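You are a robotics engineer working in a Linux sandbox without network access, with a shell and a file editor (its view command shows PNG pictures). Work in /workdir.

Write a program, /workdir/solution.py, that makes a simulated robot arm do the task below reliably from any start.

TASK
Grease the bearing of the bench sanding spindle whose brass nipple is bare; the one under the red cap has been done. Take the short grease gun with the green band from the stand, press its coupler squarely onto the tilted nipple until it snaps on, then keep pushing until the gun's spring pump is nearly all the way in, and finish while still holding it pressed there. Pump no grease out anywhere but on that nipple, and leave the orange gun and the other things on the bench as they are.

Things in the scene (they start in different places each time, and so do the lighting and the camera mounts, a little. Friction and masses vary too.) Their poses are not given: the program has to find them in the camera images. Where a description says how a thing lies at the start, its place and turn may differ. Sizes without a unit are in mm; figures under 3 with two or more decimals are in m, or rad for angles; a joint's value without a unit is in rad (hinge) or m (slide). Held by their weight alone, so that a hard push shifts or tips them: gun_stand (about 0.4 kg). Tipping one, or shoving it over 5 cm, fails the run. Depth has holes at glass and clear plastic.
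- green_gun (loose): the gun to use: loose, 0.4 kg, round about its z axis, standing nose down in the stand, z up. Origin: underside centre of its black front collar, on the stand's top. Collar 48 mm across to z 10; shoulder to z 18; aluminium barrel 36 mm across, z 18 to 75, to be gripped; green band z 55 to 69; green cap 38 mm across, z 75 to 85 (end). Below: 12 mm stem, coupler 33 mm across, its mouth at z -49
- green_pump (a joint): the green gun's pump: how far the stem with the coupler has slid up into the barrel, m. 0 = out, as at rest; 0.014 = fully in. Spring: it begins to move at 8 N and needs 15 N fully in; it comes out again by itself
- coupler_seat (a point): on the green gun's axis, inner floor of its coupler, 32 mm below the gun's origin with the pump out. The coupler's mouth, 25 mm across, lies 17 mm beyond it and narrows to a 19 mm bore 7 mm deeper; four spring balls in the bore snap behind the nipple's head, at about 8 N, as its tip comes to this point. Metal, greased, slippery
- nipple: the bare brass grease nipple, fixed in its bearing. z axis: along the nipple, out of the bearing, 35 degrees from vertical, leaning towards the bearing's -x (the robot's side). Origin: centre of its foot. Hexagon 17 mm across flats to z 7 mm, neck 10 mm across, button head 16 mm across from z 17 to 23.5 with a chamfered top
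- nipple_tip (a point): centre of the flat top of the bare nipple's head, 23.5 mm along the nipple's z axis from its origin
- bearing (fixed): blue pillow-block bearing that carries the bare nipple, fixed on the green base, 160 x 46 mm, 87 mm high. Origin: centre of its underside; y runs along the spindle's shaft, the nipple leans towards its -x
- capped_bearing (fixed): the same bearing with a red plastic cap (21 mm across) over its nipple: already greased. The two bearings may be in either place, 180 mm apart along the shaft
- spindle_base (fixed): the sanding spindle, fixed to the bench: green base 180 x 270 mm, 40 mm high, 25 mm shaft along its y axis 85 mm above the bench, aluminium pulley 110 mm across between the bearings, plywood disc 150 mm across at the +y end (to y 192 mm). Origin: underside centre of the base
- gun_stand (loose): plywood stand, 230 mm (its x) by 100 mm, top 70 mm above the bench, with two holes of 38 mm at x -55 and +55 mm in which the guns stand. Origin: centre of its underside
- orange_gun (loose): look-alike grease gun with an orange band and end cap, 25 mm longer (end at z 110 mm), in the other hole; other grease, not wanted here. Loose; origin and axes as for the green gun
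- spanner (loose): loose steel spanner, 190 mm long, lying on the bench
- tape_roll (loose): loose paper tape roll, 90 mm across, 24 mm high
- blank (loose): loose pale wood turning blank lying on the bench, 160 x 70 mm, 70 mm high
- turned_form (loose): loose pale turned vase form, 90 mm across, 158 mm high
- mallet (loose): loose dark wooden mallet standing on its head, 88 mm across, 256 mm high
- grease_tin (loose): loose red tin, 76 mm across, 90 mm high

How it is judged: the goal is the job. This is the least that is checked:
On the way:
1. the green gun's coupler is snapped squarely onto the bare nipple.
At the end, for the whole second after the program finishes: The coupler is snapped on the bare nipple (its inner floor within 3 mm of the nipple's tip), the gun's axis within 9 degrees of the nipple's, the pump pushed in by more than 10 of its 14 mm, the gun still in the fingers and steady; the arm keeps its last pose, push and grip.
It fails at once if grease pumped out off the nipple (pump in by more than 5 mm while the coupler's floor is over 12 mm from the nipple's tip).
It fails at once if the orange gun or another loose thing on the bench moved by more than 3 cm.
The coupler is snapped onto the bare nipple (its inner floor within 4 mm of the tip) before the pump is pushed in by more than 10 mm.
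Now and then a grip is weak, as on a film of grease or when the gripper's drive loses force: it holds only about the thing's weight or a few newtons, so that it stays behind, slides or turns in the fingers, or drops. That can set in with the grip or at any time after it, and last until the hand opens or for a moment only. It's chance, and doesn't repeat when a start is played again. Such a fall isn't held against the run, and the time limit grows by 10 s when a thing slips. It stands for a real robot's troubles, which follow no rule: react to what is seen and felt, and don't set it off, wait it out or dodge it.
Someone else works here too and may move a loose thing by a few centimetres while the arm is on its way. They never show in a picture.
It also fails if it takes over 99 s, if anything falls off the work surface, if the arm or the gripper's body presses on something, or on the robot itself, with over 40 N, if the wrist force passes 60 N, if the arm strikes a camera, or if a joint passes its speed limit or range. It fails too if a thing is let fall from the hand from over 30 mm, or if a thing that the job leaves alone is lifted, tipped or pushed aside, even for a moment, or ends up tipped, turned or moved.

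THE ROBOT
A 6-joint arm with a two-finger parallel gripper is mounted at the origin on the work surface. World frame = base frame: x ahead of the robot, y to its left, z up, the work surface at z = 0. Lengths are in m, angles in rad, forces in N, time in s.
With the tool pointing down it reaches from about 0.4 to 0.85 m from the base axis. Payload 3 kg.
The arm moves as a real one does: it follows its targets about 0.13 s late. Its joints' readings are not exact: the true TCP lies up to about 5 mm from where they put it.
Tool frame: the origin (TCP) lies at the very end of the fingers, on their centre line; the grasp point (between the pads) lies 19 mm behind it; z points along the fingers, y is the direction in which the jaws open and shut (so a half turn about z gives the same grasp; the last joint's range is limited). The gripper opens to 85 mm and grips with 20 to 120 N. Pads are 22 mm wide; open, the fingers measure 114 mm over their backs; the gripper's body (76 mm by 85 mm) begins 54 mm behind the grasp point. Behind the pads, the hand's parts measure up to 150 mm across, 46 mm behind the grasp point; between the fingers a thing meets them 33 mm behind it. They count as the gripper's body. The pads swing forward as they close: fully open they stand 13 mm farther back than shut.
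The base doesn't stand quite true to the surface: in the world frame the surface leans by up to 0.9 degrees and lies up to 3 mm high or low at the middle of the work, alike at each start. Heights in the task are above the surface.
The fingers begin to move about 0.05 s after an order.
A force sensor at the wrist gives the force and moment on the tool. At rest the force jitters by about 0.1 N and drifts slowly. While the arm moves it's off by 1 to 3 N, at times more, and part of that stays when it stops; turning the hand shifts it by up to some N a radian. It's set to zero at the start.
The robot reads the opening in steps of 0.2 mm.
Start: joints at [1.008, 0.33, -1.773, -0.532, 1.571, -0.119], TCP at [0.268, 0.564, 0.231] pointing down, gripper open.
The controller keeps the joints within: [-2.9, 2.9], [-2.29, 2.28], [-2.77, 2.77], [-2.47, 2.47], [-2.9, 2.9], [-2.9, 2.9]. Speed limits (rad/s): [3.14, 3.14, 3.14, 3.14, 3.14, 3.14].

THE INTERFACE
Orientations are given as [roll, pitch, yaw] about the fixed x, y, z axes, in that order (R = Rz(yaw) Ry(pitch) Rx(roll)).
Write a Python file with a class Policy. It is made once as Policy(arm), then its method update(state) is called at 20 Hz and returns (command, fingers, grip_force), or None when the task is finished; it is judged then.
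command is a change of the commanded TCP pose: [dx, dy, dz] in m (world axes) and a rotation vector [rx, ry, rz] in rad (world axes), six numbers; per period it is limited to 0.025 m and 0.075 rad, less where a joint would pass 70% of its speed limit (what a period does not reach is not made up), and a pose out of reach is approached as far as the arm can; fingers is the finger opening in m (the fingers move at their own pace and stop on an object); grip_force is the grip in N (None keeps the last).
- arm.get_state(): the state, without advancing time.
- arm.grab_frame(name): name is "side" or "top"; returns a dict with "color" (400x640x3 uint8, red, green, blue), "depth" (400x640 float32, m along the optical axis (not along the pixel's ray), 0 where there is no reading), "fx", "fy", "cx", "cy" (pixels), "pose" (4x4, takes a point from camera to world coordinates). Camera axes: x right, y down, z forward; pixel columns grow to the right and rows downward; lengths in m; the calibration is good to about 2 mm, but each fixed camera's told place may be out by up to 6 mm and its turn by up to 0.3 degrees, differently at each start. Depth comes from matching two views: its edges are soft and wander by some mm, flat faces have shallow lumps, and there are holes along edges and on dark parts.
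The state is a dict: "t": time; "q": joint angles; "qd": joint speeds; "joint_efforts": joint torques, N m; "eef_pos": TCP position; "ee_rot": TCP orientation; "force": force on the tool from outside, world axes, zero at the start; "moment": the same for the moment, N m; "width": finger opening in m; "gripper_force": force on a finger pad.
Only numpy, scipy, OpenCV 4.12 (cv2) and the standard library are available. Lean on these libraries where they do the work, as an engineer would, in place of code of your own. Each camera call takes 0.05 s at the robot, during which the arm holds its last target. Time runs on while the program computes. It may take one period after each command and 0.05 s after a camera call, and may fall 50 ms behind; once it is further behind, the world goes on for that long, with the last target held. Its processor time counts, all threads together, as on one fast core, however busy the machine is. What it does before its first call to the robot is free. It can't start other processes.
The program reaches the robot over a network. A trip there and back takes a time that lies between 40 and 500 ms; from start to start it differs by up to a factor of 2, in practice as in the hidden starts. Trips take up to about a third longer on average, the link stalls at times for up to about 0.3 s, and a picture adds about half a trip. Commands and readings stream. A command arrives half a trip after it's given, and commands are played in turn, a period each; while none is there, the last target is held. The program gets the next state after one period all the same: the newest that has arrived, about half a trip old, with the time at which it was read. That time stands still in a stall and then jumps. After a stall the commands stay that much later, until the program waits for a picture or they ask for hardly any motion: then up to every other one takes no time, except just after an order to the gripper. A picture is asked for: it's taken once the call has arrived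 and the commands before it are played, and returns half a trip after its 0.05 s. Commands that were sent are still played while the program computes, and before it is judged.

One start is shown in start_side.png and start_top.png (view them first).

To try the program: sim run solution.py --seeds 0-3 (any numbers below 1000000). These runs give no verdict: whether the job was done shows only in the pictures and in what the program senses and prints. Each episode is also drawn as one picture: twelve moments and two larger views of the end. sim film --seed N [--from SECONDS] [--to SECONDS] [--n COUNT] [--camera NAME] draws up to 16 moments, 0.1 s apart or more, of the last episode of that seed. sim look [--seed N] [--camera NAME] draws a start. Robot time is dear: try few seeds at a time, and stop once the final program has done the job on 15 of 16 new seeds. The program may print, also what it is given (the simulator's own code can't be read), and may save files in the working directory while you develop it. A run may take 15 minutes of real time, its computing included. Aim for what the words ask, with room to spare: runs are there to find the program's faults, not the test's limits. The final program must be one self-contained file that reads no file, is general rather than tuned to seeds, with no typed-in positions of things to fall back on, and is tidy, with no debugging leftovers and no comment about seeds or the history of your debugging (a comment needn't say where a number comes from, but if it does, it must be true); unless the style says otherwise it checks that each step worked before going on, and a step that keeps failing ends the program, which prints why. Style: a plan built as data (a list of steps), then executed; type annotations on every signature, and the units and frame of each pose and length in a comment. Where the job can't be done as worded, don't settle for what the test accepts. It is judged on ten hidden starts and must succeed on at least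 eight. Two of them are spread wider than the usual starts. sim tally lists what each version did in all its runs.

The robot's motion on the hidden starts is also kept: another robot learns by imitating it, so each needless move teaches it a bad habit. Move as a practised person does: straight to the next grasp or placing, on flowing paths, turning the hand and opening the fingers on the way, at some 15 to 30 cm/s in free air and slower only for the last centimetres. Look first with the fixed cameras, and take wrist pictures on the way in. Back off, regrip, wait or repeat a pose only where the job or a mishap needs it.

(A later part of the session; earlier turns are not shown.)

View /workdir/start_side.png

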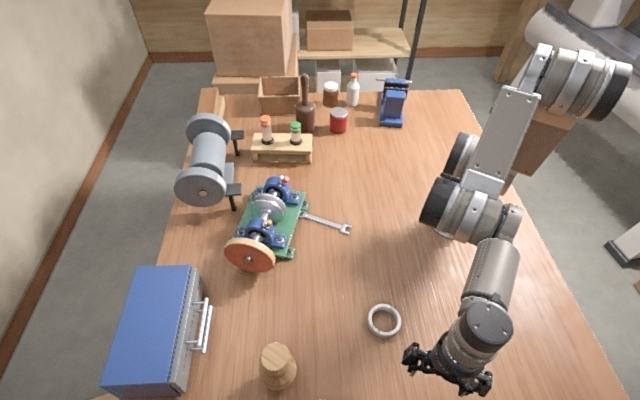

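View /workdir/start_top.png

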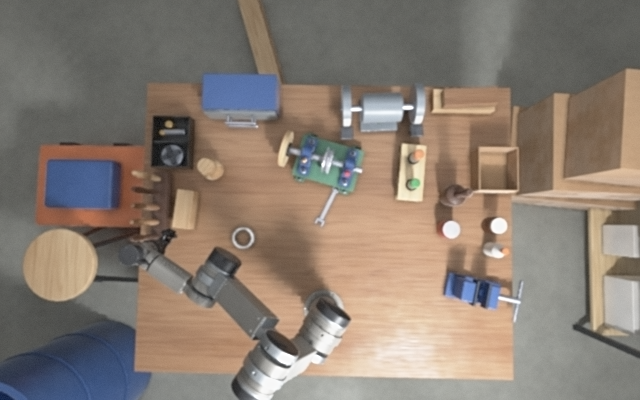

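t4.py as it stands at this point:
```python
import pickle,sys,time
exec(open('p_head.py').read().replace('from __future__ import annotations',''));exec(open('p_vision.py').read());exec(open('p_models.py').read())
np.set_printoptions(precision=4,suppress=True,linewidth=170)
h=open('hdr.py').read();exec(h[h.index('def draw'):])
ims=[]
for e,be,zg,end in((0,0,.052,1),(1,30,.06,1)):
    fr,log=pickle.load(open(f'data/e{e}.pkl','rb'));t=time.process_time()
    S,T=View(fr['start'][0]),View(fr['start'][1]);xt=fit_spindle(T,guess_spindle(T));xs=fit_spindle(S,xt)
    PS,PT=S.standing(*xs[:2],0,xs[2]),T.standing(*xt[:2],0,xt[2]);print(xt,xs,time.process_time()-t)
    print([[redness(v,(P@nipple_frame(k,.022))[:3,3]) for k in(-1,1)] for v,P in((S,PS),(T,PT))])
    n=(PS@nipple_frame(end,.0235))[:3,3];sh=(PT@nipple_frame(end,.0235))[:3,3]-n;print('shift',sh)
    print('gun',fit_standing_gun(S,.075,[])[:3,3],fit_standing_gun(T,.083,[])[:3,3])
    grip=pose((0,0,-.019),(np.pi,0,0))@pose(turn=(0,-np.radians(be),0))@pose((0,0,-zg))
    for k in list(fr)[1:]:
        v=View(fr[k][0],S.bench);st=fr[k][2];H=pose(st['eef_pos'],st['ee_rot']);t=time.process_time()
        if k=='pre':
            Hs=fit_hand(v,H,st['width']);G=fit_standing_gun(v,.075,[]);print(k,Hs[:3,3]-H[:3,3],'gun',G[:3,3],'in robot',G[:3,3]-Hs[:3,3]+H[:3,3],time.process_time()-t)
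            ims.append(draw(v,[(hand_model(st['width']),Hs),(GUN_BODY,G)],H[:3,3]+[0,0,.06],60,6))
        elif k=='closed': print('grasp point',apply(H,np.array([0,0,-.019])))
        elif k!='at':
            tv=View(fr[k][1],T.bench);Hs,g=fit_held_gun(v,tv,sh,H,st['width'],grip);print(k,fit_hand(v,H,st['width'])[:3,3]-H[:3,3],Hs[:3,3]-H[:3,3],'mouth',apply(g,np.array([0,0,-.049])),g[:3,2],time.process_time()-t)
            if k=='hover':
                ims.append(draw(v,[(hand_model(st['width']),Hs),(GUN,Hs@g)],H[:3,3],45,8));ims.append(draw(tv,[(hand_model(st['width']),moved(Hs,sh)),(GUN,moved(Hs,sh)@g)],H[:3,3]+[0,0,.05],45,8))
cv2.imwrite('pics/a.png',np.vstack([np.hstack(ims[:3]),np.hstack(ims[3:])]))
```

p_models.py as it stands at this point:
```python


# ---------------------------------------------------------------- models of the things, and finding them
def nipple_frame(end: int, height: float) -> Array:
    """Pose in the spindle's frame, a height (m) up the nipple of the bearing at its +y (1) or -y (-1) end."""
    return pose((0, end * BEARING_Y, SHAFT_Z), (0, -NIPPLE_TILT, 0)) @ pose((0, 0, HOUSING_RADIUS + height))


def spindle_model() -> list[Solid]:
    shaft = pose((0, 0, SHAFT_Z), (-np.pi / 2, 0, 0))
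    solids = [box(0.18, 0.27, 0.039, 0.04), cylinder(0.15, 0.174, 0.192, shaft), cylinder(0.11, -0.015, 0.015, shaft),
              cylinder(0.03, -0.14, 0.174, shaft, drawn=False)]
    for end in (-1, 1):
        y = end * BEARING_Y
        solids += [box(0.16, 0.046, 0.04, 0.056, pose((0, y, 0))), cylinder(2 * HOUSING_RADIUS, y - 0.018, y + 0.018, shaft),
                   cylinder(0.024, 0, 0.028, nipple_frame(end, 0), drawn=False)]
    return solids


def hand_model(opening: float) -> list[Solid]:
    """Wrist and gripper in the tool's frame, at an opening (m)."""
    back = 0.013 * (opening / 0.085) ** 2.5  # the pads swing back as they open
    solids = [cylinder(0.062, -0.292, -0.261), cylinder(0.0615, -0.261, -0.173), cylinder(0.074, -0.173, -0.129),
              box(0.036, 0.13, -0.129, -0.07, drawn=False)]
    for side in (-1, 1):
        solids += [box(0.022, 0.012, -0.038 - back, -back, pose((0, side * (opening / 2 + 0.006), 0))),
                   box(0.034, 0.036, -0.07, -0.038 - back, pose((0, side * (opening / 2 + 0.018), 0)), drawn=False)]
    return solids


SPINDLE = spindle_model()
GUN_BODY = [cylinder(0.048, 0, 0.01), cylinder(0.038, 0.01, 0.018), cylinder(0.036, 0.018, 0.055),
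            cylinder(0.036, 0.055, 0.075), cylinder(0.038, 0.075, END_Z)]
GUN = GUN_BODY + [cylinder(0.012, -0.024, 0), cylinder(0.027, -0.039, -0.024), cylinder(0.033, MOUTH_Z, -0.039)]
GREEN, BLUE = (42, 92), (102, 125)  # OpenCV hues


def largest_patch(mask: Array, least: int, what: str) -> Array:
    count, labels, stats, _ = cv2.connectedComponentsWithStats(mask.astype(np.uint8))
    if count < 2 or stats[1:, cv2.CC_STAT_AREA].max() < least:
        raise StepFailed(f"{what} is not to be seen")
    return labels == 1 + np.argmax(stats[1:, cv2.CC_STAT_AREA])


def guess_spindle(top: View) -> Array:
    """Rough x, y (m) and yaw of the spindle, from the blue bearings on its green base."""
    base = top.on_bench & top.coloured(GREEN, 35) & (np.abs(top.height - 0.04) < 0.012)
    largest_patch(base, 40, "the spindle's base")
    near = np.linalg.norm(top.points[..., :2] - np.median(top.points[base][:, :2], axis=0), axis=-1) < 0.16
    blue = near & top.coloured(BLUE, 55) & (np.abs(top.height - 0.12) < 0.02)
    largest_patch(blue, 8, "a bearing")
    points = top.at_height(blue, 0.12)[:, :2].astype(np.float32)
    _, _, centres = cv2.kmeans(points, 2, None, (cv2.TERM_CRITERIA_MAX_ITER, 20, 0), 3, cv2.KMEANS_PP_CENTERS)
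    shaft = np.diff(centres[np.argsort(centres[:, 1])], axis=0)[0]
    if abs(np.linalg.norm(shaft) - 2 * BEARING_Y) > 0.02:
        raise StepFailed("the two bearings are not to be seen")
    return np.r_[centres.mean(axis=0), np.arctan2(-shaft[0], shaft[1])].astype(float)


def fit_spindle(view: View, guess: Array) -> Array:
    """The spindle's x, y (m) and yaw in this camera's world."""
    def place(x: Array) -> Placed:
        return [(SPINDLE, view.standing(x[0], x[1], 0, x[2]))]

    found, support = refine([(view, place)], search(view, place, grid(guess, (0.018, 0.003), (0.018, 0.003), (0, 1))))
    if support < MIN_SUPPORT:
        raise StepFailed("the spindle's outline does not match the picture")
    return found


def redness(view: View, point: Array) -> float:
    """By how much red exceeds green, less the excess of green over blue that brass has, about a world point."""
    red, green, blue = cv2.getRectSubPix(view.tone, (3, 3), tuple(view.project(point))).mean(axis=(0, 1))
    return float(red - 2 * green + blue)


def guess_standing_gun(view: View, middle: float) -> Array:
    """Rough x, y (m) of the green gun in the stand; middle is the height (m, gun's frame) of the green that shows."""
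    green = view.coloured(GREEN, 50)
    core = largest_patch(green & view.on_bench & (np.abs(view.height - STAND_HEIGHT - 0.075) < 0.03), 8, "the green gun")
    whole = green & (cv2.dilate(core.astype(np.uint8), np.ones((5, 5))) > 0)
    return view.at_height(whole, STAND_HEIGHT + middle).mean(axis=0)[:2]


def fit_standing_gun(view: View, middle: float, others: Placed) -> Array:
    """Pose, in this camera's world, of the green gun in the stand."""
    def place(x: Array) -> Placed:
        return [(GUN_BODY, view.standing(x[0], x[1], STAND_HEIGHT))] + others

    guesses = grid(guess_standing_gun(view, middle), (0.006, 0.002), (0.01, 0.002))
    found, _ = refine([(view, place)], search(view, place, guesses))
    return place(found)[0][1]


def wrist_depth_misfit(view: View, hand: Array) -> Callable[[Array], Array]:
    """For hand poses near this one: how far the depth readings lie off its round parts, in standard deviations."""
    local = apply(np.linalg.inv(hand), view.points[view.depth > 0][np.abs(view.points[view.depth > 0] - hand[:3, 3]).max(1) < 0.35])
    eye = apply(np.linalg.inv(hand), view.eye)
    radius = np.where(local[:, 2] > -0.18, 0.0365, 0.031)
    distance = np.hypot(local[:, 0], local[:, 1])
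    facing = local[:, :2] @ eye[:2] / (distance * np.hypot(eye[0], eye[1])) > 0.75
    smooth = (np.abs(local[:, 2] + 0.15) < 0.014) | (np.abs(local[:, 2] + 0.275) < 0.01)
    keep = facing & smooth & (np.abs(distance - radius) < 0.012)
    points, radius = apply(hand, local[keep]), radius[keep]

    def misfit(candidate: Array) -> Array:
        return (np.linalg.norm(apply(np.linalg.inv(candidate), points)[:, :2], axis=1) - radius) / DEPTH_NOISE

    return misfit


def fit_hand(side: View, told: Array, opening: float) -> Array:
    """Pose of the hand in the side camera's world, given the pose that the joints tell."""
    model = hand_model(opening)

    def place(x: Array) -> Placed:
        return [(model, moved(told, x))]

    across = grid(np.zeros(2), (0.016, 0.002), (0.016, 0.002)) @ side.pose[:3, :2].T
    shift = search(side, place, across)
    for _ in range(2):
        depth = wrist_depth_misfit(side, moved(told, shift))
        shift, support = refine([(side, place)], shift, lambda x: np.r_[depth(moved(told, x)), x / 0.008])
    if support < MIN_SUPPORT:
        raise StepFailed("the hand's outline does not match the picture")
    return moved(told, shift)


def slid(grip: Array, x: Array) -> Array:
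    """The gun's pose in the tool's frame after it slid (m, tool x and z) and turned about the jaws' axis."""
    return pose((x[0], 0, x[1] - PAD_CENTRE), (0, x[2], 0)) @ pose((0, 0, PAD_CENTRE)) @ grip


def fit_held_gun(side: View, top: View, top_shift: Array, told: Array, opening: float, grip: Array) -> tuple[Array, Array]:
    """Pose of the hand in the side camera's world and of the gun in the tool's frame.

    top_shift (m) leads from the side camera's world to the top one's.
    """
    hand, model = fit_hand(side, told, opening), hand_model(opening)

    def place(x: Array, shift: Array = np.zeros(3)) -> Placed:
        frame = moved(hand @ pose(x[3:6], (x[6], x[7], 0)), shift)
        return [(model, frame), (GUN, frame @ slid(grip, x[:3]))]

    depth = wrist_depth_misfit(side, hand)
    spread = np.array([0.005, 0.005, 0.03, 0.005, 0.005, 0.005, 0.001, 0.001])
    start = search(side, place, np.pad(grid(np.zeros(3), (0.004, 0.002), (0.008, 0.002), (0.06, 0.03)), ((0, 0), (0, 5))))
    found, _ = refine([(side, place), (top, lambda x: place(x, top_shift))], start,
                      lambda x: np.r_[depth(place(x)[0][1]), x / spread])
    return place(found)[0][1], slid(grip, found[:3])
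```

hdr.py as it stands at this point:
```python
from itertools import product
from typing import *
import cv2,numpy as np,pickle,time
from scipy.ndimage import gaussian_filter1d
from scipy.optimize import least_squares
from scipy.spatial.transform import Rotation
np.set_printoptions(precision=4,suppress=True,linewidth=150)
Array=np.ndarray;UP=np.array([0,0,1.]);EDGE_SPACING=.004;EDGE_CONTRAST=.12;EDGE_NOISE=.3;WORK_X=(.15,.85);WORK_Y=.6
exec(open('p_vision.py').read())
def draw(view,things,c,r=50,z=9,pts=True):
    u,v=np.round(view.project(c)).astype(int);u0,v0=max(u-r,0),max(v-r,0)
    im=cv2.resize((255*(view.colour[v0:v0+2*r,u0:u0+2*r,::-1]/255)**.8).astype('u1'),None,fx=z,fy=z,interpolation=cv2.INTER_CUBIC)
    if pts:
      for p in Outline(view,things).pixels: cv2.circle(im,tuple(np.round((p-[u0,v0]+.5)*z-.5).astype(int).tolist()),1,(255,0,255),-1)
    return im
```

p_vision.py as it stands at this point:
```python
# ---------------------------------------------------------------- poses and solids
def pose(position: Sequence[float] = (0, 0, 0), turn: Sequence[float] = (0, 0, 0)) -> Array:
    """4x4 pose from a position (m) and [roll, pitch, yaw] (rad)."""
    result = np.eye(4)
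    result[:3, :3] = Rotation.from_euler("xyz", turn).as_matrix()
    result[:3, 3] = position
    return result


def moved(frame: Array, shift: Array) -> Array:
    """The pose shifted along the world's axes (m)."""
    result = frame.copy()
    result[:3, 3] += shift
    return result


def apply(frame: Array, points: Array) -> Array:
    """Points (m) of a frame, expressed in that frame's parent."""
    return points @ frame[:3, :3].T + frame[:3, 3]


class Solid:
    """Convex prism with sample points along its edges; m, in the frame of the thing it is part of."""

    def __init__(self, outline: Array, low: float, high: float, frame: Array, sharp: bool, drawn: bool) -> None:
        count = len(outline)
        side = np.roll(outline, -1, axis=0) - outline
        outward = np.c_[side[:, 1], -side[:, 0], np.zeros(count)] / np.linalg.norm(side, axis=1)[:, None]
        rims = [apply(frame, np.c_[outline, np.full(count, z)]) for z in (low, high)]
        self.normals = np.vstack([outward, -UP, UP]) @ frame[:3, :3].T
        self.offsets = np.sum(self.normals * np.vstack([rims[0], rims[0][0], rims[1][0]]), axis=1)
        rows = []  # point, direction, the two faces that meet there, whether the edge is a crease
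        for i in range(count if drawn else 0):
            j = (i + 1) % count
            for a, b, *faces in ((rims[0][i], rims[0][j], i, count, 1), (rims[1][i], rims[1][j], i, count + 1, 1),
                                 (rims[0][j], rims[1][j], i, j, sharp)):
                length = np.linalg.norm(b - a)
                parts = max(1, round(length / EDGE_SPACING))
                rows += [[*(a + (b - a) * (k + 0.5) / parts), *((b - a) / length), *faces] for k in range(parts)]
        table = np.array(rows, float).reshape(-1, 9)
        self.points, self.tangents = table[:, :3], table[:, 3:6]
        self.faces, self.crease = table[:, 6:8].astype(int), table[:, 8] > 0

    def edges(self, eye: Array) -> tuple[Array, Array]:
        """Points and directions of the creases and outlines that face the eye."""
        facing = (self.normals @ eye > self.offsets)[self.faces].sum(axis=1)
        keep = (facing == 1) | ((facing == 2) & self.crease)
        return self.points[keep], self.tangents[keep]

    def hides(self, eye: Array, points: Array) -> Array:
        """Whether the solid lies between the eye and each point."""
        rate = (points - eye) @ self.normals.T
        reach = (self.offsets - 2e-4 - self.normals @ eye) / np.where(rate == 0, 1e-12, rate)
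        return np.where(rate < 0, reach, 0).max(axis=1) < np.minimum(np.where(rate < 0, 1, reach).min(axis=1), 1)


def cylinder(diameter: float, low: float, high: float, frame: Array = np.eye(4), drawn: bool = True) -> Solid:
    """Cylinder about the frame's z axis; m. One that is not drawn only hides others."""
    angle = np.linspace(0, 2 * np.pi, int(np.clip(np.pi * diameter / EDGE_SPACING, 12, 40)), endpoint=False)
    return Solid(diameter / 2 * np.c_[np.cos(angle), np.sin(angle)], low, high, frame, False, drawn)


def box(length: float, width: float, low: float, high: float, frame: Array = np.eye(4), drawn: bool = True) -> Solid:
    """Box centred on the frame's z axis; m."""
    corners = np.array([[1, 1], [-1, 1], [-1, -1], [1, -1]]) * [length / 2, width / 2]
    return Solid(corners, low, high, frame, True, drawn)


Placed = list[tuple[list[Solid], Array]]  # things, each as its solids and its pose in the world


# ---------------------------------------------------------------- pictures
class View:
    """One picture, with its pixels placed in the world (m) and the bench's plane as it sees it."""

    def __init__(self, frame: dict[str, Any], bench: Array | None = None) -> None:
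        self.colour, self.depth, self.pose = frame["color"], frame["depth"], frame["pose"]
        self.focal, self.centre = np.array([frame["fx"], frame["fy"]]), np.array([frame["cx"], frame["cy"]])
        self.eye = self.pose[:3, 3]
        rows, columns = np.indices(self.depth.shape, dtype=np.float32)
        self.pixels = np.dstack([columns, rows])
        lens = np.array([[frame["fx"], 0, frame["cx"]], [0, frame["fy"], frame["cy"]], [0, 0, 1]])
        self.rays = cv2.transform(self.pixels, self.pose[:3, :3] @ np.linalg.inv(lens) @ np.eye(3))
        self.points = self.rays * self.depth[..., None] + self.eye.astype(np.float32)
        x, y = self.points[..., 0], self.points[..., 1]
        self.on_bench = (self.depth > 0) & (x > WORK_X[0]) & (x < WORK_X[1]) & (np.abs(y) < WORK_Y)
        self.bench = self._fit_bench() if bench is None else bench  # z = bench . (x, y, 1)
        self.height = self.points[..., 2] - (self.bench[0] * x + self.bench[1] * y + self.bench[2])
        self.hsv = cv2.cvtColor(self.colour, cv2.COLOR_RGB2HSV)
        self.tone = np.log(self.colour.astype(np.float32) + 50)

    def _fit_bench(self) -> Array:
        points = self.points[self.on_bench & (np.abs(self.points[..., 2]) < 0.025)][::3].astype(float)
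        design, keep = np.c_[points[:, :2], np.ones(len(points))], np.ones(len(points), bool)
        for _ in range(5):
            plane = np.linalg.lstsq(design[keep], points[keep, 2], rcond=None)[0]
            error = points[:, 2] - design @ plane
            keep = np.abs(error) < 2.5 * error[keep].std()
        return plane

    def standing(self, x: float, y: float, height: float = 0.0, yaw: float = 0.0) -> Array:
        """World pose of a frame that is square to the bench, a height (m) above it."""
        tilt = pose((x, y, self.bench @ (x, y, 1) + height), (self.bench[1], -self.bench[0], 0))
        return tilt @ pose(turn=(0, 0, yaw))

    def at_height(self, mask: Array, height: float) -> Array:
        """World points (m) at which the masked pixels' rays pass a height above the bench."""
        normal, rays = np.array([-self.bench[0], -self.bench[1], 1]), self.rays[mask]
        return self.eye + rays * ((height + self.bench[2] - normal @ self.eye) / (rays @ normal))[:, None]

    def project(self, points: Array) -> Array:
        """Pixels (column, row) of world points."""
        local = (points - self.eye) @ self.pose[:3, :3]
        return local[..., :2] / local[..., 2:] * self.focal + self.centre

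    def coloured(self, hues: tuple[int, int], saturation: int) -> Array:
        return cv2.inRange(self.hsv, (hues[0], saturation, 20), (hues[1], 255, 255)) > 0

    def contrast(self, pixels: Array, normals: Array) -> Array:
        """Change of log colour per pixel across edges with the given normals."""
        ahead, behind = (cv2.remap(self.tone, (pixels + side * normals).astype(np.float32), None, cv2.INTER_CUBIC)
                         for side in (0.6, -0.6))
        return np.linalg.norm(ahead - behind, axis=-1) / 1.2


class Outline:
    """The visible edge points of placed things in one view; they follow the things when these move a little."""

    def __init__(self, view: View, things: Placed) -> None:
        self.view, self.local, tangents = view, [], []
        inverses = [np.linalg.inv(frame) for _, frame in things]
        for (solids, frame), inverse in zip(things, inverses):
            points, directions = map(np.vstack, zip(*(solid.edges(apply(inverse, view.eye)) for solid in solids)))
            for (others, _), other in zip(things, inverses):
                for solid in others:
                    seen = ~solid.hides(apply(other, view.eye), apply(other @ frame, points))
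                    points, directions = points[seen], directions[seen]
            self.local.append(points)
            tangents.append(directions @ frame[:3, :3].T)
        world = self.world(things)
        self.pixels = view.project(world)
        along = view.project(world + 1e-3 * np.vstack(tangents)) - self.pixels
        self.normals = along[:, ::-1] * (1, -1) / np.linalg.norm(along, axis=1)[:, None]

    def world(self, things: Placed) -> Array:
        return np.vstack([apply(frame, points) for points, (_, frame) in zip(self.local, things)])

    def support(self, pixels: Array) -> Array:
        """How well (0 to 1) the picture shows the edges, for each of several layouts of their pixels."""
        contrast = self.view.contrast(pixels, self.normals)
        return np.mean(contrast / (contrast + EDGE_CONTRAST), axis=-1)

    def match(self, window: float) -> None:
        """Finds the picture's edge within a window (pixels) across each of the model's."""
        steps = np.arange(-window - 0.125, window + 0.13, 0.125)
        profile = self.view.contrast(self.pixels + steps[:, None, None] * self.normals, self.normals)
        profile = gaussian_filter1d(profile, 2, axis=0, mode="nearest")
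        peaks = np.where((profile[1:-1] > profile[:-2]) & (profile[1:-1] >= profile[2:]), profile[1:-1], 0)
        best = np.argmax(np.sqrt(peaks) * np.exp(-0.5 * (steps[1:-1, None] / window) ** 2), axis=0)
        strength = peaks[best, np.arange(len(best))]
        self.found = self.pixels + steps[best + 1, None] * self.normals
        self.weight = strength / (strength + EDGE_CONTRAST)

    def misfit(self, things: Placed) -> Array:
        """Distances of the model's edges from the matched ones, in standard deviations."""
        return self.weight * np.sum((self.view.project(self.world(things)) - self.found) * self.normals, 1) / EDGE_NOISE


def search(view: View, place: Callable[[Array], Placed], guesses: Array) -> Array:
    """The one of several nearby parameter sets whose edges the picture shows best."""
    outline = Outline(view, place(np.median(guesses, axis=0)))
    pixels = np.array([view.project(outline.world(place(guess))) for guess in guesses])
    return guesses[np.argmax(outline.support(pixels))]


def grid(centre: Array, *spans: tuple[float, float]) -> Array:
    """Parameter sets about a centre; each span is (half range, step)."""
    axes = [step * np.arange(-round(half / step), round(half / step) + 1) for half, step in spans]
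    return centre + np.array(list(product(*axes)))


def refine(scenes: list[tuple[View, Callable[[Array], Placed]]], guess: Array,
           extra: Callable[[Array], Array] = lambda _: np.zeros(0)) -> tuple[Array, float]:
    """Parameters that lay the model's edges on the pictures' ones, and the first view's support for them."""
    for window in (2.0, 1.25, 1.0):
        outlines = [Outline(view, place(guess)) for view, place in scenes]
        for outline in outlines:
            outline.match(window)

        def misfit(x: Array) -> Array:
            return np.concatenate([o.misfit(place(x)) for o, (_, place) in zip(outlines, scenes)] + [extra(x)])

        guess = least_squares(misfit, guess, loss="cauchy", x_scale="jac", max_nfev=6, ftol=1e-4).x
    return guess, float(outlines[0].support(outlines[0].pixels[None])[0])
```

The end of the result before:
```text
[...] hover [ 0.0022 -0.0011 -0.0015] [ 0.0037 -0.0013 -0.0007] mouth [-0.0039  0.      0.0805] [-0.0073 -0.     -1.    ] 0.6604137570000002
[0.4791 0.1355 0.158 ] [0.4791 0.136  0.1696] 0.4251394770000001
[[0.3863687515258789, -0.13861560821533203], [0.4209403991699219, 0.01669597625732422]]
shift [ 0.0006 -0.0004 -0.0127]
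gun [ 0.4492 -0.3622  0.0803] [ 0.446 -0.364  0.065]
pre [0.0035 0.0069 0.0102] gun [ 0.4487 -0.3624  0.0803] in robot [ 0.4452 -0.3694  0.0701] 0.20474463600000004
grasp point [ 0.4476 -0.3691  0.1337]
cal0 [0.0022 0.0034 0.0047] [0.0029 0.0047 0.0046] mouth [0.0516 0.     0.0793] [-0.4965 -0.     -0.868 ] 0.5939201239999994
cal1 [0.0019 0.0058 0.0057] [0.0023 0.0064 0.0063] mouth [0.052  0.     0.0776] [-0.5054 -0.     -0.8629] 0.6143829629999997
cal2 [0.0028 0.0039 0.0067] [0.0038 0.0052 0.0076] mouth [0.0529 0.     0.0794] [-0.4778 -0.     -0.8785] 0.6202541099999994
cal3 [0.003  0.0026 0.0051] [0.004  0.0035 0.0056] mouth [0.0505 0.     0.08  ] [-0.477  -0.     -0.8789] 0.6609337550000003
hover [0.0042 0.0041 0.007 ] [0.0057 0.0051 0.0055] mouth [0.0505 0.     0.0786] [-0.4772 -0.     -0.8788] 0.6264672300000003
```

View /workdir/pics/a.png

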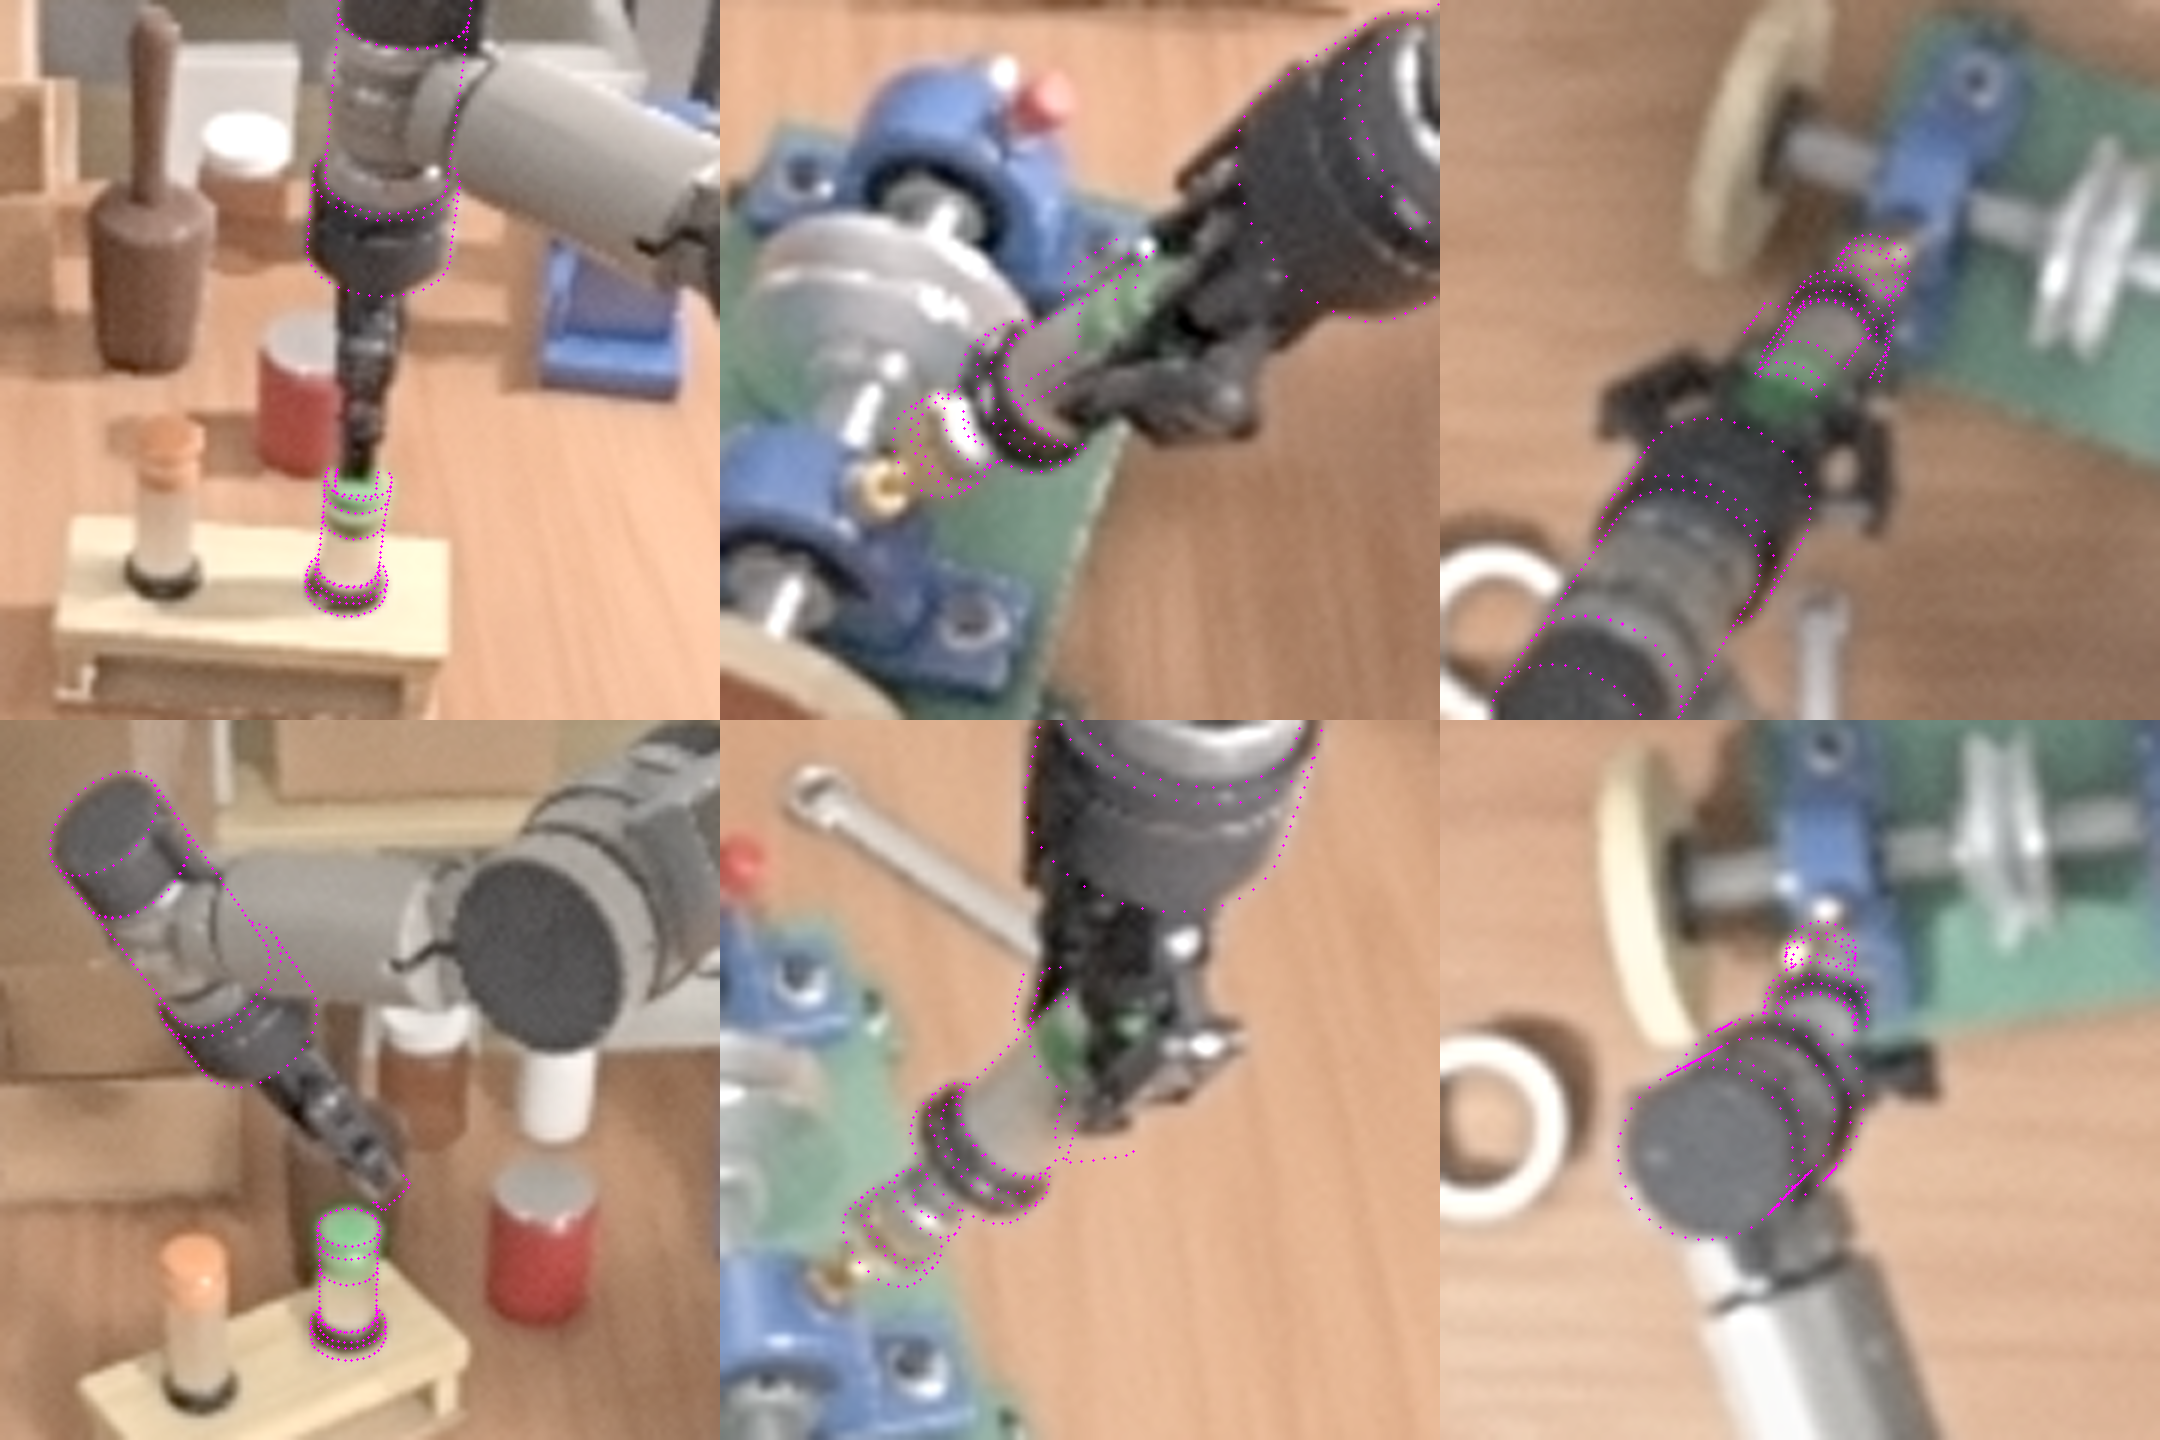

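```bash
cd /workdir; python3 - <<'E'
s=open('p_models.py').read()
s=s.replace("box(0.036, 0.13, -0.129, -0.07, drawn=False)]","box(0.026, 0.075, -0.129, -0.073, drawn=False), box(0.034, 0.125, -0.104, -0.073, drawn=False)]")
s=s.replace("box(0.034, 0.036, -0.07, -0.038 - back, pose((0, side * (opening / 2 + 0.018), 0)), drawn=False)","box(0.03, 0.03, -0.073, -0.038 - back, pose((0, side * (opening / 2 + 0.015), 0)), drawn=False)")
s=s.replace("""    local = apply(np.linalg.inv(hand), view.points[view.depth > 0][np.abs(view.points[view.depth > 0] - hand[:3, 3]).max(1) < 0.35])
""","""    column, row = np.maximum(view.project(apply(hand, np.array([0, 0, -0.21]))).astype(int) - 60, 0)
    local = apply(np.linalg.inv(hand), view.points[row:row + 120, column:column + 120].reshape(-1, 3))
""")
open('p_models.py','w').write(s)
s=open('p_vision.py').read()
s=s.replace('''    result[:3, :3] = Rotation.from_euler("xyz", turn).as_matrix()
''','''    for axis, angle in zip(np.eye(3), turn):
        if angle:
            result[:3, :3] = cv2.Rodrigues(axis * angle)[0] @ result[:3, :3]
''').replace(" @ np.eye(3))",")")
open('p_vision.py','w').write(s)
E
cat > p_motion.py <<'E'


# ---------------------------------------------------------------- the arm
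def arm_joints(tool: Array) -> tuple[Array, Array]:
    """The first four joint angles for a tool pose, and the world position (m) of the fourth joint."""
    wrist = tool[:3, 3] - TOOL_LENGTH * tool[:3, 2]
    swing = np.arctan2(wrist[1], wrist[0]) - np.arcsin(SIDE_OFFSET / max(np.hypot(*wrist[:2]), SIDE_OFFSET))
    outward = np.array([np.cos(swing), np.sin(swing), 0])
    pitch = np.arctan2(-tool[2, 2], tool[:3, 2] @ outward)
    fourth = wrist - WRIST_LINK * (np.sin(pitch) * outward + np.cos(pitch) * UP)
    out, up = fourth @ outward, fourth[2] - SHOULDER_HEIGHT
    bend = np.arccos(np.clip((out ** 2 + up ** 2 - UPPER_ARM ** 2 - FOREARM ** 2) / (2 * UPPER_ARM * FOREARM), -1, 1))
    shoulder = np.arctan2(out, up) - np.arctan2(FOREARM * np.sin(bend), UPPER_ARM + FOREARM * np.cos(bend))
    return np.array([swing, shoulder, -bend, pitch - shoulder - bend]), fourth


def reachable(tool: Array) -> bool:
    return ELBOW_RANGE[0] < -arm_joints(tool)[0][2] < ELBOW_RANGE[1]


def clearance(tool: Array, obstacles: Array) -> float:
    """Least gap (m) between the open hand or the wrist and obstacle points, each solid down to the bench."""
    balls = [(0, side * y, z, radius) for side in (-1, 1) for y, z, radius in
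             ((0.04, -0.016, 0.013), (0.045, -0.045, 0.017), (0.054, -0.07, 0.019), (0.054, -0.095, 0.019))]
    balls = np.array(balls + [(0, 0, -0.095, 0.03)] + [(0, 0, z, 0.043) for z in (-0.145, -0.18, -0.227, -0.275)])
    link = np.linspace(tool[:3, 3] - TOOL_LENGTH * tool[:3, 2], arm_joints(tool)[1], 5)
    centres, radii = np.vstack([apply(tool, balls[:, :3]), link]), np.r_[balls[:, 3], np.linspace(0.035, 0.055, 5)]
    gap = centres[:, None] - obstacles
    gap[..., 2] = np.maximum(gap[..., 2], 0)
    return float(np.min(np.linalg.norm(gap, axis=-1) - radii[:, None], initial=1.0))


def turn_between(start: Array, end: Array) -> Array:
    """Rotation vector (world axes) that leads from one pose's orientation to the other's."""
    return cv2.Rodrigues(end[:3, :3] @ start[:3, :3].T)[0].ravel()


def stepped(frame: Array, change: Array) -> Array:
    """The pose after a change [shift, rotation vector] in the world's axes."""
    result = moved(frame, change[:3])
    result[:3, :3] = cv2.Rodrigues(np.array(change[3:]))[0] @ frame[:3, :3]
    return result


def between(start: Array, end: Array, share: float, position: Array) -> Array:
    """Pose at a position, turned a share of the way from one orientation to the other."""
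    return stepped(start, np.r_[position - start[:3, 3], share * turn_between(start, end)])


def round_base(start: Array, end: Array, height: float) -> Array:
    """Pose half way between two, on an arc about the robot's base, at a height (m)."""
    ends = np.array([start[:2, 3], end[:2, 3]])
    middle = ends.mean(axis=0)
    return between(start, end, 0.5, np.r_[middle / np.linalg.norm(middle) * np.linalg.norm(ends, axis=1).mean(), height])


def trajectory(corners: list[Array], slow_start: float = 0.0, slow_end: float = 0.0) -> list[Array]:
    """One pose a period along the polygon of corner poses, its corners rounded, from rest to rest.

    The first slow_start and the last slow_end metres are taken at NEAR_SPEED.
    """
    control = np.array([np.r_[c[:3, 3] - corners[0][:3, 3], turn_between(corners[0], c)] for c in corners])
    degree = min(2, len(corners) - 1)
    knots = np.r_[np.zeros(degree), np.linspace(0, 1, len(corners) - degree + 1), np.ones(degree)]
    path = BSpline(knots, control, degree)(np.linspace(0, 1, 20 * len(corners)))
    joints = np.array([arm_joints(stepped(corners[0], change))[0] for change in path])
    shift, turn = np.diff(path[:, :3], axis=0), np.linalg.norm(np.diff(path[:, 3:], axis=0), axis=1)
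    length = np.linalg.norm(shift, axis=1)
    travelled = np.cumsum(length)
    span = np.maximum(length, turn * FREE_SPEED / TURN_SPEED) + 1e-9  # m, with turns counted as distance
    limit = np.where((travelled < slow_start) | (travelled[-1] - travelled < slow_end), NEAR_SPEED, FREE_SPEED)
    limit = np.minimum(limit, JOINT_SPEED * span / (np.abs(np.diff(joints, axis=0)).max(axis=1) + 1e-9))
    bend = np.linalg.norm(np.diff(shift / span[:, None], axis=0), axis=1) / span[1:]
    speed = np.r_[0, np.minimum(limit[1:], np.sqrt(2 * ACCELERATION / (bend + 1e-9))), 0]
    for i in range(len(span)):
        speed[i + 1] = min(speed[i + 1], np.sqrt(speed[i] ** 2 + 2 * ACCELERATION * span[i]))
    for i in reversed(range(len(span))):
        speed[i] = min(speed[i], np.sqrt(speed[i + 1] ** 2 + 2 * ACCELERATION * span[i]))
    times = np.r_[0, np.cumsum(2 * span / (speed[:-1] + speed[1:]))]
    ticks = np.linspace(0, times[-1], int(times[-1] / PERIOD) + 2)[1:]
    return [stepped(corners[0], change) for change in np.column_stack([np.interp(ticks, times, c) for c in path.T])]


class Robot:
    """The arm's targets, which the activities set, and its latest readings."""

    def __init__(self, arm: Any) -> None:
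        self.arm = arm
        self.state = arm.get_state()
        self.readings = deque([self.state], maxlen=10)
        self.target, self.fingers = self.tool(), float(self.state["width"])

    def read(self, state: dict[str, Any]) -> None:
        if state["t"] > self.state["t"]:
            self.readings.append(state)
        self.state = state

    def tool(self) -> Array:
        """The TCP's pose as the joints tell it."""
        return pose(self.state["eef_pos"], self.state["ee_rot"])

    def mean(self, key: str, count: int) -> Array:
        """Mean of the last few readings."""
        return np.mean([state[key] for state in list(self.readings)[-count:]], axis=0)

    def picture(self, camera: str) -> dict[str, Any]:
        frame = self.arm.grab_frame(camera)
        self.read(self.arm.get_state())
        return frame

    def follow(self, poses: list[Array], watch: Callable[[], None] = lambda: None) -> Ticks:
        """Plays the poses. If the watch raises, the arm brakes along the path and the error is passed on."""
        for i, self.target in enumerate(poses):
            yield
            try:
                watch()
            except StepFailed:
                if i + 1 < len(poses):
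                    change = np.r_[poses[i + 1][:3, 3] - self.target[:3, 3], turn_between(self.target, poses[i + 1])]
                    for share in (0.8, 0.6, 0.4, 0.2):
                        self.target = stepped(self.target, share * change)
                        yield
                raise

    def move(self, *corners: Array, slow_end: float = 0.0, watch: Callable[[], None] = lambda: None) -> Ticks:
        yield from self.follow(trajectory([self.target, *corners], slow_end=slow_end), watch)

    def pause(self, periods: int) -> Ticks:
        for _ in range(periods):
            yield

    def until(self, done: Callable[[], bool], seconds: float, complaint: str) -> Ticks:
        for _ in range(round(seconds / PERIOD)):
            if done():
                return
            yield
        raise StepFailed(complaint)
E
cat > p_job.py <<'E'


# ---------------------------------------------------------------- the job
def grip_pose(lean: float) -> Array:
    """The gun's pose in the tool's frame when the hand leans from its axis by an angle, towards the gun's +x."""
    return pose((0, 0, -PAD_CENTRE), (np.pi, 0, 0)) @ pose(turn=(0, -lean, 0)) @ pose((0, 0, -GRIP_Z - 0.008 * np.sin(lean)))


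def hand_at_nipple(tip: Array, grip: Array, gap: float) -> Array:
    """Tool pose that puts the coupler's mouth squarely a gap (m) before the nipple's tip."""
    return tip @ pose((0, 0, gap - MOUTH_Z)) @ np.linalg.inv(grip)


class Job:
    """What is known of the scene, and the activities that the plan's steps name."""

    def __init__(self, robot: Robot) -> None:
        self.robot = robot
        self.benches: dict[str, Array] = {}  # the bench's plane in each camera's world
        self.tips: dict[str, Array] = {}  # pose of the bare nipple's tip in each camera's world
        self.tip = np.eye(4)  # the same pose for the arm's commands
        self.gun = np.eye(4)  # the standing gun's pose, its x towards the hand's lean
        self.grip = np.eye(4)  # the gun's pose in the tool's frame
        self.unloaded = np.zeros(3)  # N: the force reading before the gun's weight is taken up
        self.seat = 0.0  # m: the hand's advance from first touch at which the coupler's floor meets the tip

    def view(self, camera: str, frame: dict[str, Any]) -> View:
        view = View(frame, self.benches.get(camera))
        self.benches[camera] = view.bench
        return view

    def survey(self) -> Ticks:
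        """Finds the bare nipple and the green gun, and chooses the grasp."""
        top, side = (self.view(camera, self.robot.picture(camera)) for camera in ("top", "side"))
        in_top = fit_spindle(top, guess_spindle(top))
        in_side = fit_spindle(side, in_top)
        yaw = (in_top[2] + in_side[2]) / 2
        spindles = [(top, top.standing(*in_top[:2], 0, yaw)), (side, side.standing(*in_side[:2], 0, yaw))]
        red = {end: sum(redness(view, (frame @ nipple_frame(end, 0.022))[:3, 3]) for view, frame in spindles) for end in (-1, 1)}
        bare = min(red, key=red.get)
        if red[-bare] - red[bare] < 0.12:
            raise StepFailed("the red cap cannot be told from the bare nipple")
        for camera, (_, frame) in zip(("top", "side"), spindles):
            self.tips[camera] = frame @ nipple_frame(bare, NIPPLE_LENGTH)
        self.tip = between(self.tips["top"], self.tips["side"], 0.5, (self.tips["top"] + self.tips["side"])[:3, 3] / 2)
        place = top.standing(*guess_standing_gun(top, 0.083), STAND_HEIGHT)
        self.choose_grasp(top, place, yaw)
        yield from ()

    def choose_grasp(self, top: View, place: Array, yaw: float) -> None:
        """The least lean with which the arm reaches the nipple, turned to where the hand has room."""
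        leans = [lean for lean in np.radians(np.arange(0, 46, 2.5))
                 if reachable(hand_at_nipple(self.tip, grip_pose(lean), STANDOFF + 0.015))]
        if not leans:
            raise StepFailed("the nipple is out of reach")
        self.grip = grip_pose(leans[0])
        distance = np.linalg.norm(top.points[..., :2] - place[:2, 3], axis=-1)
        obstacles = top.points[(top.depth > 0) & (top.height > 0.08) & (top.height < 0.3) & (distance > 0.045) & (distance < 0.3)]

        def merit(turn: float) -> float:
            hand = place @ pose(turn=(0, 0, turn)) @ np.linalg.inv(self.grip)
            within = reachable(hand) and reachable(moved(hand, 0.12 * UP))
            return min(clearance(hand, obstacles), 0.04) - 0.012 * abs(turn - yaw) - (not within)

        turn = max(np.radians(np.arange(-80, 81, 10)), key=merit)
        if merit(turn) < -0.015:
            raise StepFailed("there is no room for the hand at the gun")
        self.gun = place @ pose(turn=(0, 0, turn))

    def reach(self) -> Ticks:
        """Brings the open hand to just above the gun."""
        robot, above = self.robot, moved(self.gun @ np.linalg.inv(self.grip), 0.075 * UP)
        robot.fingers = OPENING
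        entry = moved(above, 0.06 * UP)
        yield from robot.move(round_base(robot.target, above, entry[2, 3] + 0.02), entry, above)

    def sight_gun(self) -> Ticks:
        """Measures the gun against the hand, which also shows whether it has been moved meanwhile."""
        yield from self.robot.pause(4)
        side = self.view("side", self.robot.picture("side"))
        told = self.robot.tool()
        hand = fit_hand(side, told, self.robot.state["width"])
        gun = fit_standing_gun(side, 0.075, [(hand_model(self.robot.state["width"]), hand)])
        self.gun[:3, 3] = gun[:3, 3] + told[:3, 3] - hand[:3, 3]

    def grasp(self) -> Ticks:
        robot, hand = self.robot, self.gun @ np.linalg.inv(self.grip)
        yield from robot.move(moved(hand, 0.07 * UP), moved(hand, 0.05 * UP), hand, slow_end=0.02)
        robot.fingers = 0.0
        yield from robot.until(lambda: robot.state["width"] < OPENING - 0.004, 2.0, "the fingers do not close")
        self.unloaded = robot.mean("force", 4)
        yield from robot.until(lambda: robot.state["gripper_force"] > 20 or robot.state["width"] < HELD_WIDTH[0], 1.0,
                               "the fingers do not grip")
        self.check_held()

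    def check_held(self) -> None:
        if not HELD_WIDTH[0] < self.robot.state["width"] < HELD_WIDTH[1]:
            raise GunLost("the gun is not between the pads")

    def carry(self) -> Ticks:
        """Draws the gun straight out of the stand and carries it to just before the nipple."""
        robot, start = self.robot, self.robot.target
        end = hand_at_nipple(self.tip, self.grip, STANDOFF)
        entry = moved(hand_at_nipple(self.tip, self.grip, STANDOFF + 0.015), 0.035 * UP)
        top = moved(start, 0.17 * UP)
        poses = trajectory([start, moved(start, 0.05 * UP), top, round_base(top, entry, top[2, 3] + 0.01), entry, end],
                           slow_start=0.04)
        # The elbow sticks as it takes up the arm's weight, which would drag the gun inwards; a short lead offsets that.
        outward = np.r_[start[:2, 3] / np.linalg.norm(start[:2, 3]), 0]
        for i, lead in enumerate((0.002, 0.0035, 0.004, 0.004, 0.0035, 0.003, 0.002, 0.001)):
            poses[i] = moved(poses[i], lead * outward)
        yield from robot.follow(poses, self.check_held)

    def sight_nipple(self) -> Ticks:
        """Measures the gun in the hand, and both against the nipple."""
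        yield from self.robot.pause(2)
        top, side = (self.view(camera, self.robot.picture(camera)) for camera in ("top", "side"))
        self.check_held()
        told = self.robot.tool()
        hand, self.grip = fit_held_gun(side, top, (self.tips["top"] - self.tips["side"])[:3, 3], told,
                                       self.robot.state["width"], self.grip)
        mouth = self.grip @ pose((0, 0, MOUTH_Z))
        self.tip[:3, 3] = self.tips["side"][:3, 3] + ((told - hand) @ mouth)[:3, 3]

    def couple(self) -> Ticks:
        robot, axis = self.robot, self.tip[:3, 2]
        touch = hand_at_nipple(self.tip, self.grip, 0)
        yield from robot.move(moved(touch, 0.012 * axis), moved(touch, 0.004 * axis))
        rest = robot.mean("force", 8)
        depth, aside, seats = -0.004, np.zeros(3), deque(maxlen=8)
        for _ in range(round(14 / PERIOD)):
            self.check_held()
            reached = (touch[:3, 3] - robot.state["eef_pos"]) @ axis
            if reached < -0.005:
                rest += 0.15 * (robot.state["force"] - rest)
            force = robot.mean("force", 2) - rest
            push = force @ axis
            sideways = force - push * axis
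            entered = reached - max(push - PUMP_PRELOAD, 0) / PUMP_RATE
            if push > 9:
                seats.append(entered)
            if push > 6 and reached < 0.004:
                yield from robot.move(moved(touch, 0.012 * axis))
                yield from robot.pause(15)
                return
            aside += sideways * max(1 - 0.7 / np.linalg.norm(sideways), 0) * 1e-4 * PERIOD
            limit = max(entered, -0.0025) + (0.0035 if entered < 0.007 else 0.008)
            if len(seats) >= 3 and np.mean(seats) > 0.013:
                limit = np.mean(seats) + PUMP_GOAL
                if abs(reached - limit) < 0.0005:
                    yield from robot.pause(10)
                    return
            depth += np.clip(min(limit, 0.04) - depth, -0.0005, 0.0007)
            robot.target = moved(touch, aside - depth * axis)
            yield


@dataclass(frozen=True)
class Step:
    name: str
    activity: Callable[[Job], Ticks]


PLAN = [Step("survey", Job.survey), Step("reach", Job.reach), Step("sight gun", Job.sight_gun), Step("grasp", Job.grasp),
        Step("carry", Job.carry), Step("sight nipple", Job.sight_nipple), Step("couple", Job.couple)]


class Policy:
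    def __init__(self, arm: Any) -> None:
        self.robot = Robot(arm)
        self.job = Job(self.robot)
        self.step = PLAN[0]
        self.ticks = self.execute()

    def execute(self) -> Ticks:
        for self.step in PLAN:
            try:
                yield from self.step.activity(self.job)
            except StepFailed as failure:
                print(f"{self.step.name}: {failure}")
                return

    def update(self, state: dict[str, Any]) -> tuple[Array, float, float] | None:
        self.robot.read(state)
        before = self.robot.target
        try:
            next(self.ticks)
        except StopIteration:
            return None
        after = self.robot.target
        return np.r_[after[:3, 3] - before[:3, 3], turn_between(before, after)], self.robot.fingers, GRIP_FORCE
E
cat > p_debug.py <<'E'


import os, pickle, traceback
_P = Policy
class Policy(_P):
    def __init__(s, arm):
        s.log = []; s.frames = []
        super().__init__(arm)
        pic = s.robot.picture
        def picture(c):
            f = pic(c); s.frames.append((s.step.name, c, f, s.robot.state, {k: np.copy(v) for k, v in vars(s.job).items() if isinstance(v, np.ndarray)})); return f
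        s.robot.picture = picture
    def update(s, st):
        try: r = super().update(st)
        except Exception: print(traceback.format_exc()); r = None
        s.log.append((s.step.name, s.robot.target, s.robot.fingers, st, s.job.tip.copy(), s.job.grip.copy(), s.job.gun.copy()))
        if r is None:
            i = 0
            while True:
                try: fd = open(f'data/r{i}.pkl', 'xb'); break
                except FileExistsError: i += 1
            pickle.dump((s.frames, s.log, s.job.tips, s.job.benches), fd); fd.close()
            print('log', i, [(l[0], round(l[3]['t'], 1)) for k, l in enumerate(s.log) if k == 0 or l[0] != s.log[k-1][0]])
        return r
E
cat > build.sh <<'E'
cat p_head.py p_vision.py p_models.py p_motion.py p_job.py > solution.py; cat solution.py p_debug.py > dbg.py
E
cat > show.py <<'E'
import sys,pickle
from solution import *
np.set_printoptions(precision=1,suppress=True,linewidth=200,floatmode='fixed')
fr,log,tips,_=pickle.load(open(f'data/r{sys.argv[1]}.pkl','rb'));names=sys.argv[3:];ev=int(sys.argv[2]);last=None
for i,(n,T,w,st,tip,grip,gun) in enumerate(log):
    if n not in names: last=None;continue
    if n!=last: f0=st['force'];m0=st['moment'];last=n;print(n,'lean',np.degrees(np.arctan2(-grip[0,2],-grip[2,2])).round(1),'q',st['q'])
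    if i%ev: continue
    if n in('couple','pump','hold'): o=hand_at_nipple(tip,grip,0)[:3,3];R=tip[:3,:3]
    else: o=(gun@np.linalg.inv(grip))[:3,3];R=gun[:3,:3]
    print(f"{st['t']:.2f}",(T[:3,3]-o)@R*1e3,(st['eef_pos']-o)@R*1e3,'F',(st['force']-f0)@R,'M',(st['moment']-m0)@R*10,f"{st['width']*1e3:.1f} {st['gripper_force']:.0f}")
E
sh build.sh; sim run dbg.py --seeds 0-1
```

```text
seed 0: ran (28.47 s, 0.51 s of it while the program computed)
  peaks (forces smoothed over 0.04 s; joint_speed as a share of its limit): {'wrist_N': 16.66, 'joint_speed': 0.35}
  printed:
    log 1 [('reach', 0.0), ('sight gun', 5.0), ('grasp', 5.2), ('carry', 7.7), ('sight nipple', 10.6), ('couple', 10.7)]
seed 1: ran (16.56 s, 0.54 s of it while the program computed)
  peaks (forces smoothed over 0.04 s; joint_speed as a share of its limit): {'wrist_N': 6.96, 'joint_speed': 0.43}
  printed:
    log 0 [('reach', 0.0), ('sight gun', 5.1), ('grasp', 5.3), ('carry', 7.6), ('sight nipple', 10.2), ('couple', 10.3)]
seed 0 drawn, picture: /workdir/pics/film_8_0.png
seed 1 drawn, picture: /workdir/pics/film_8_1.png
2 run
```

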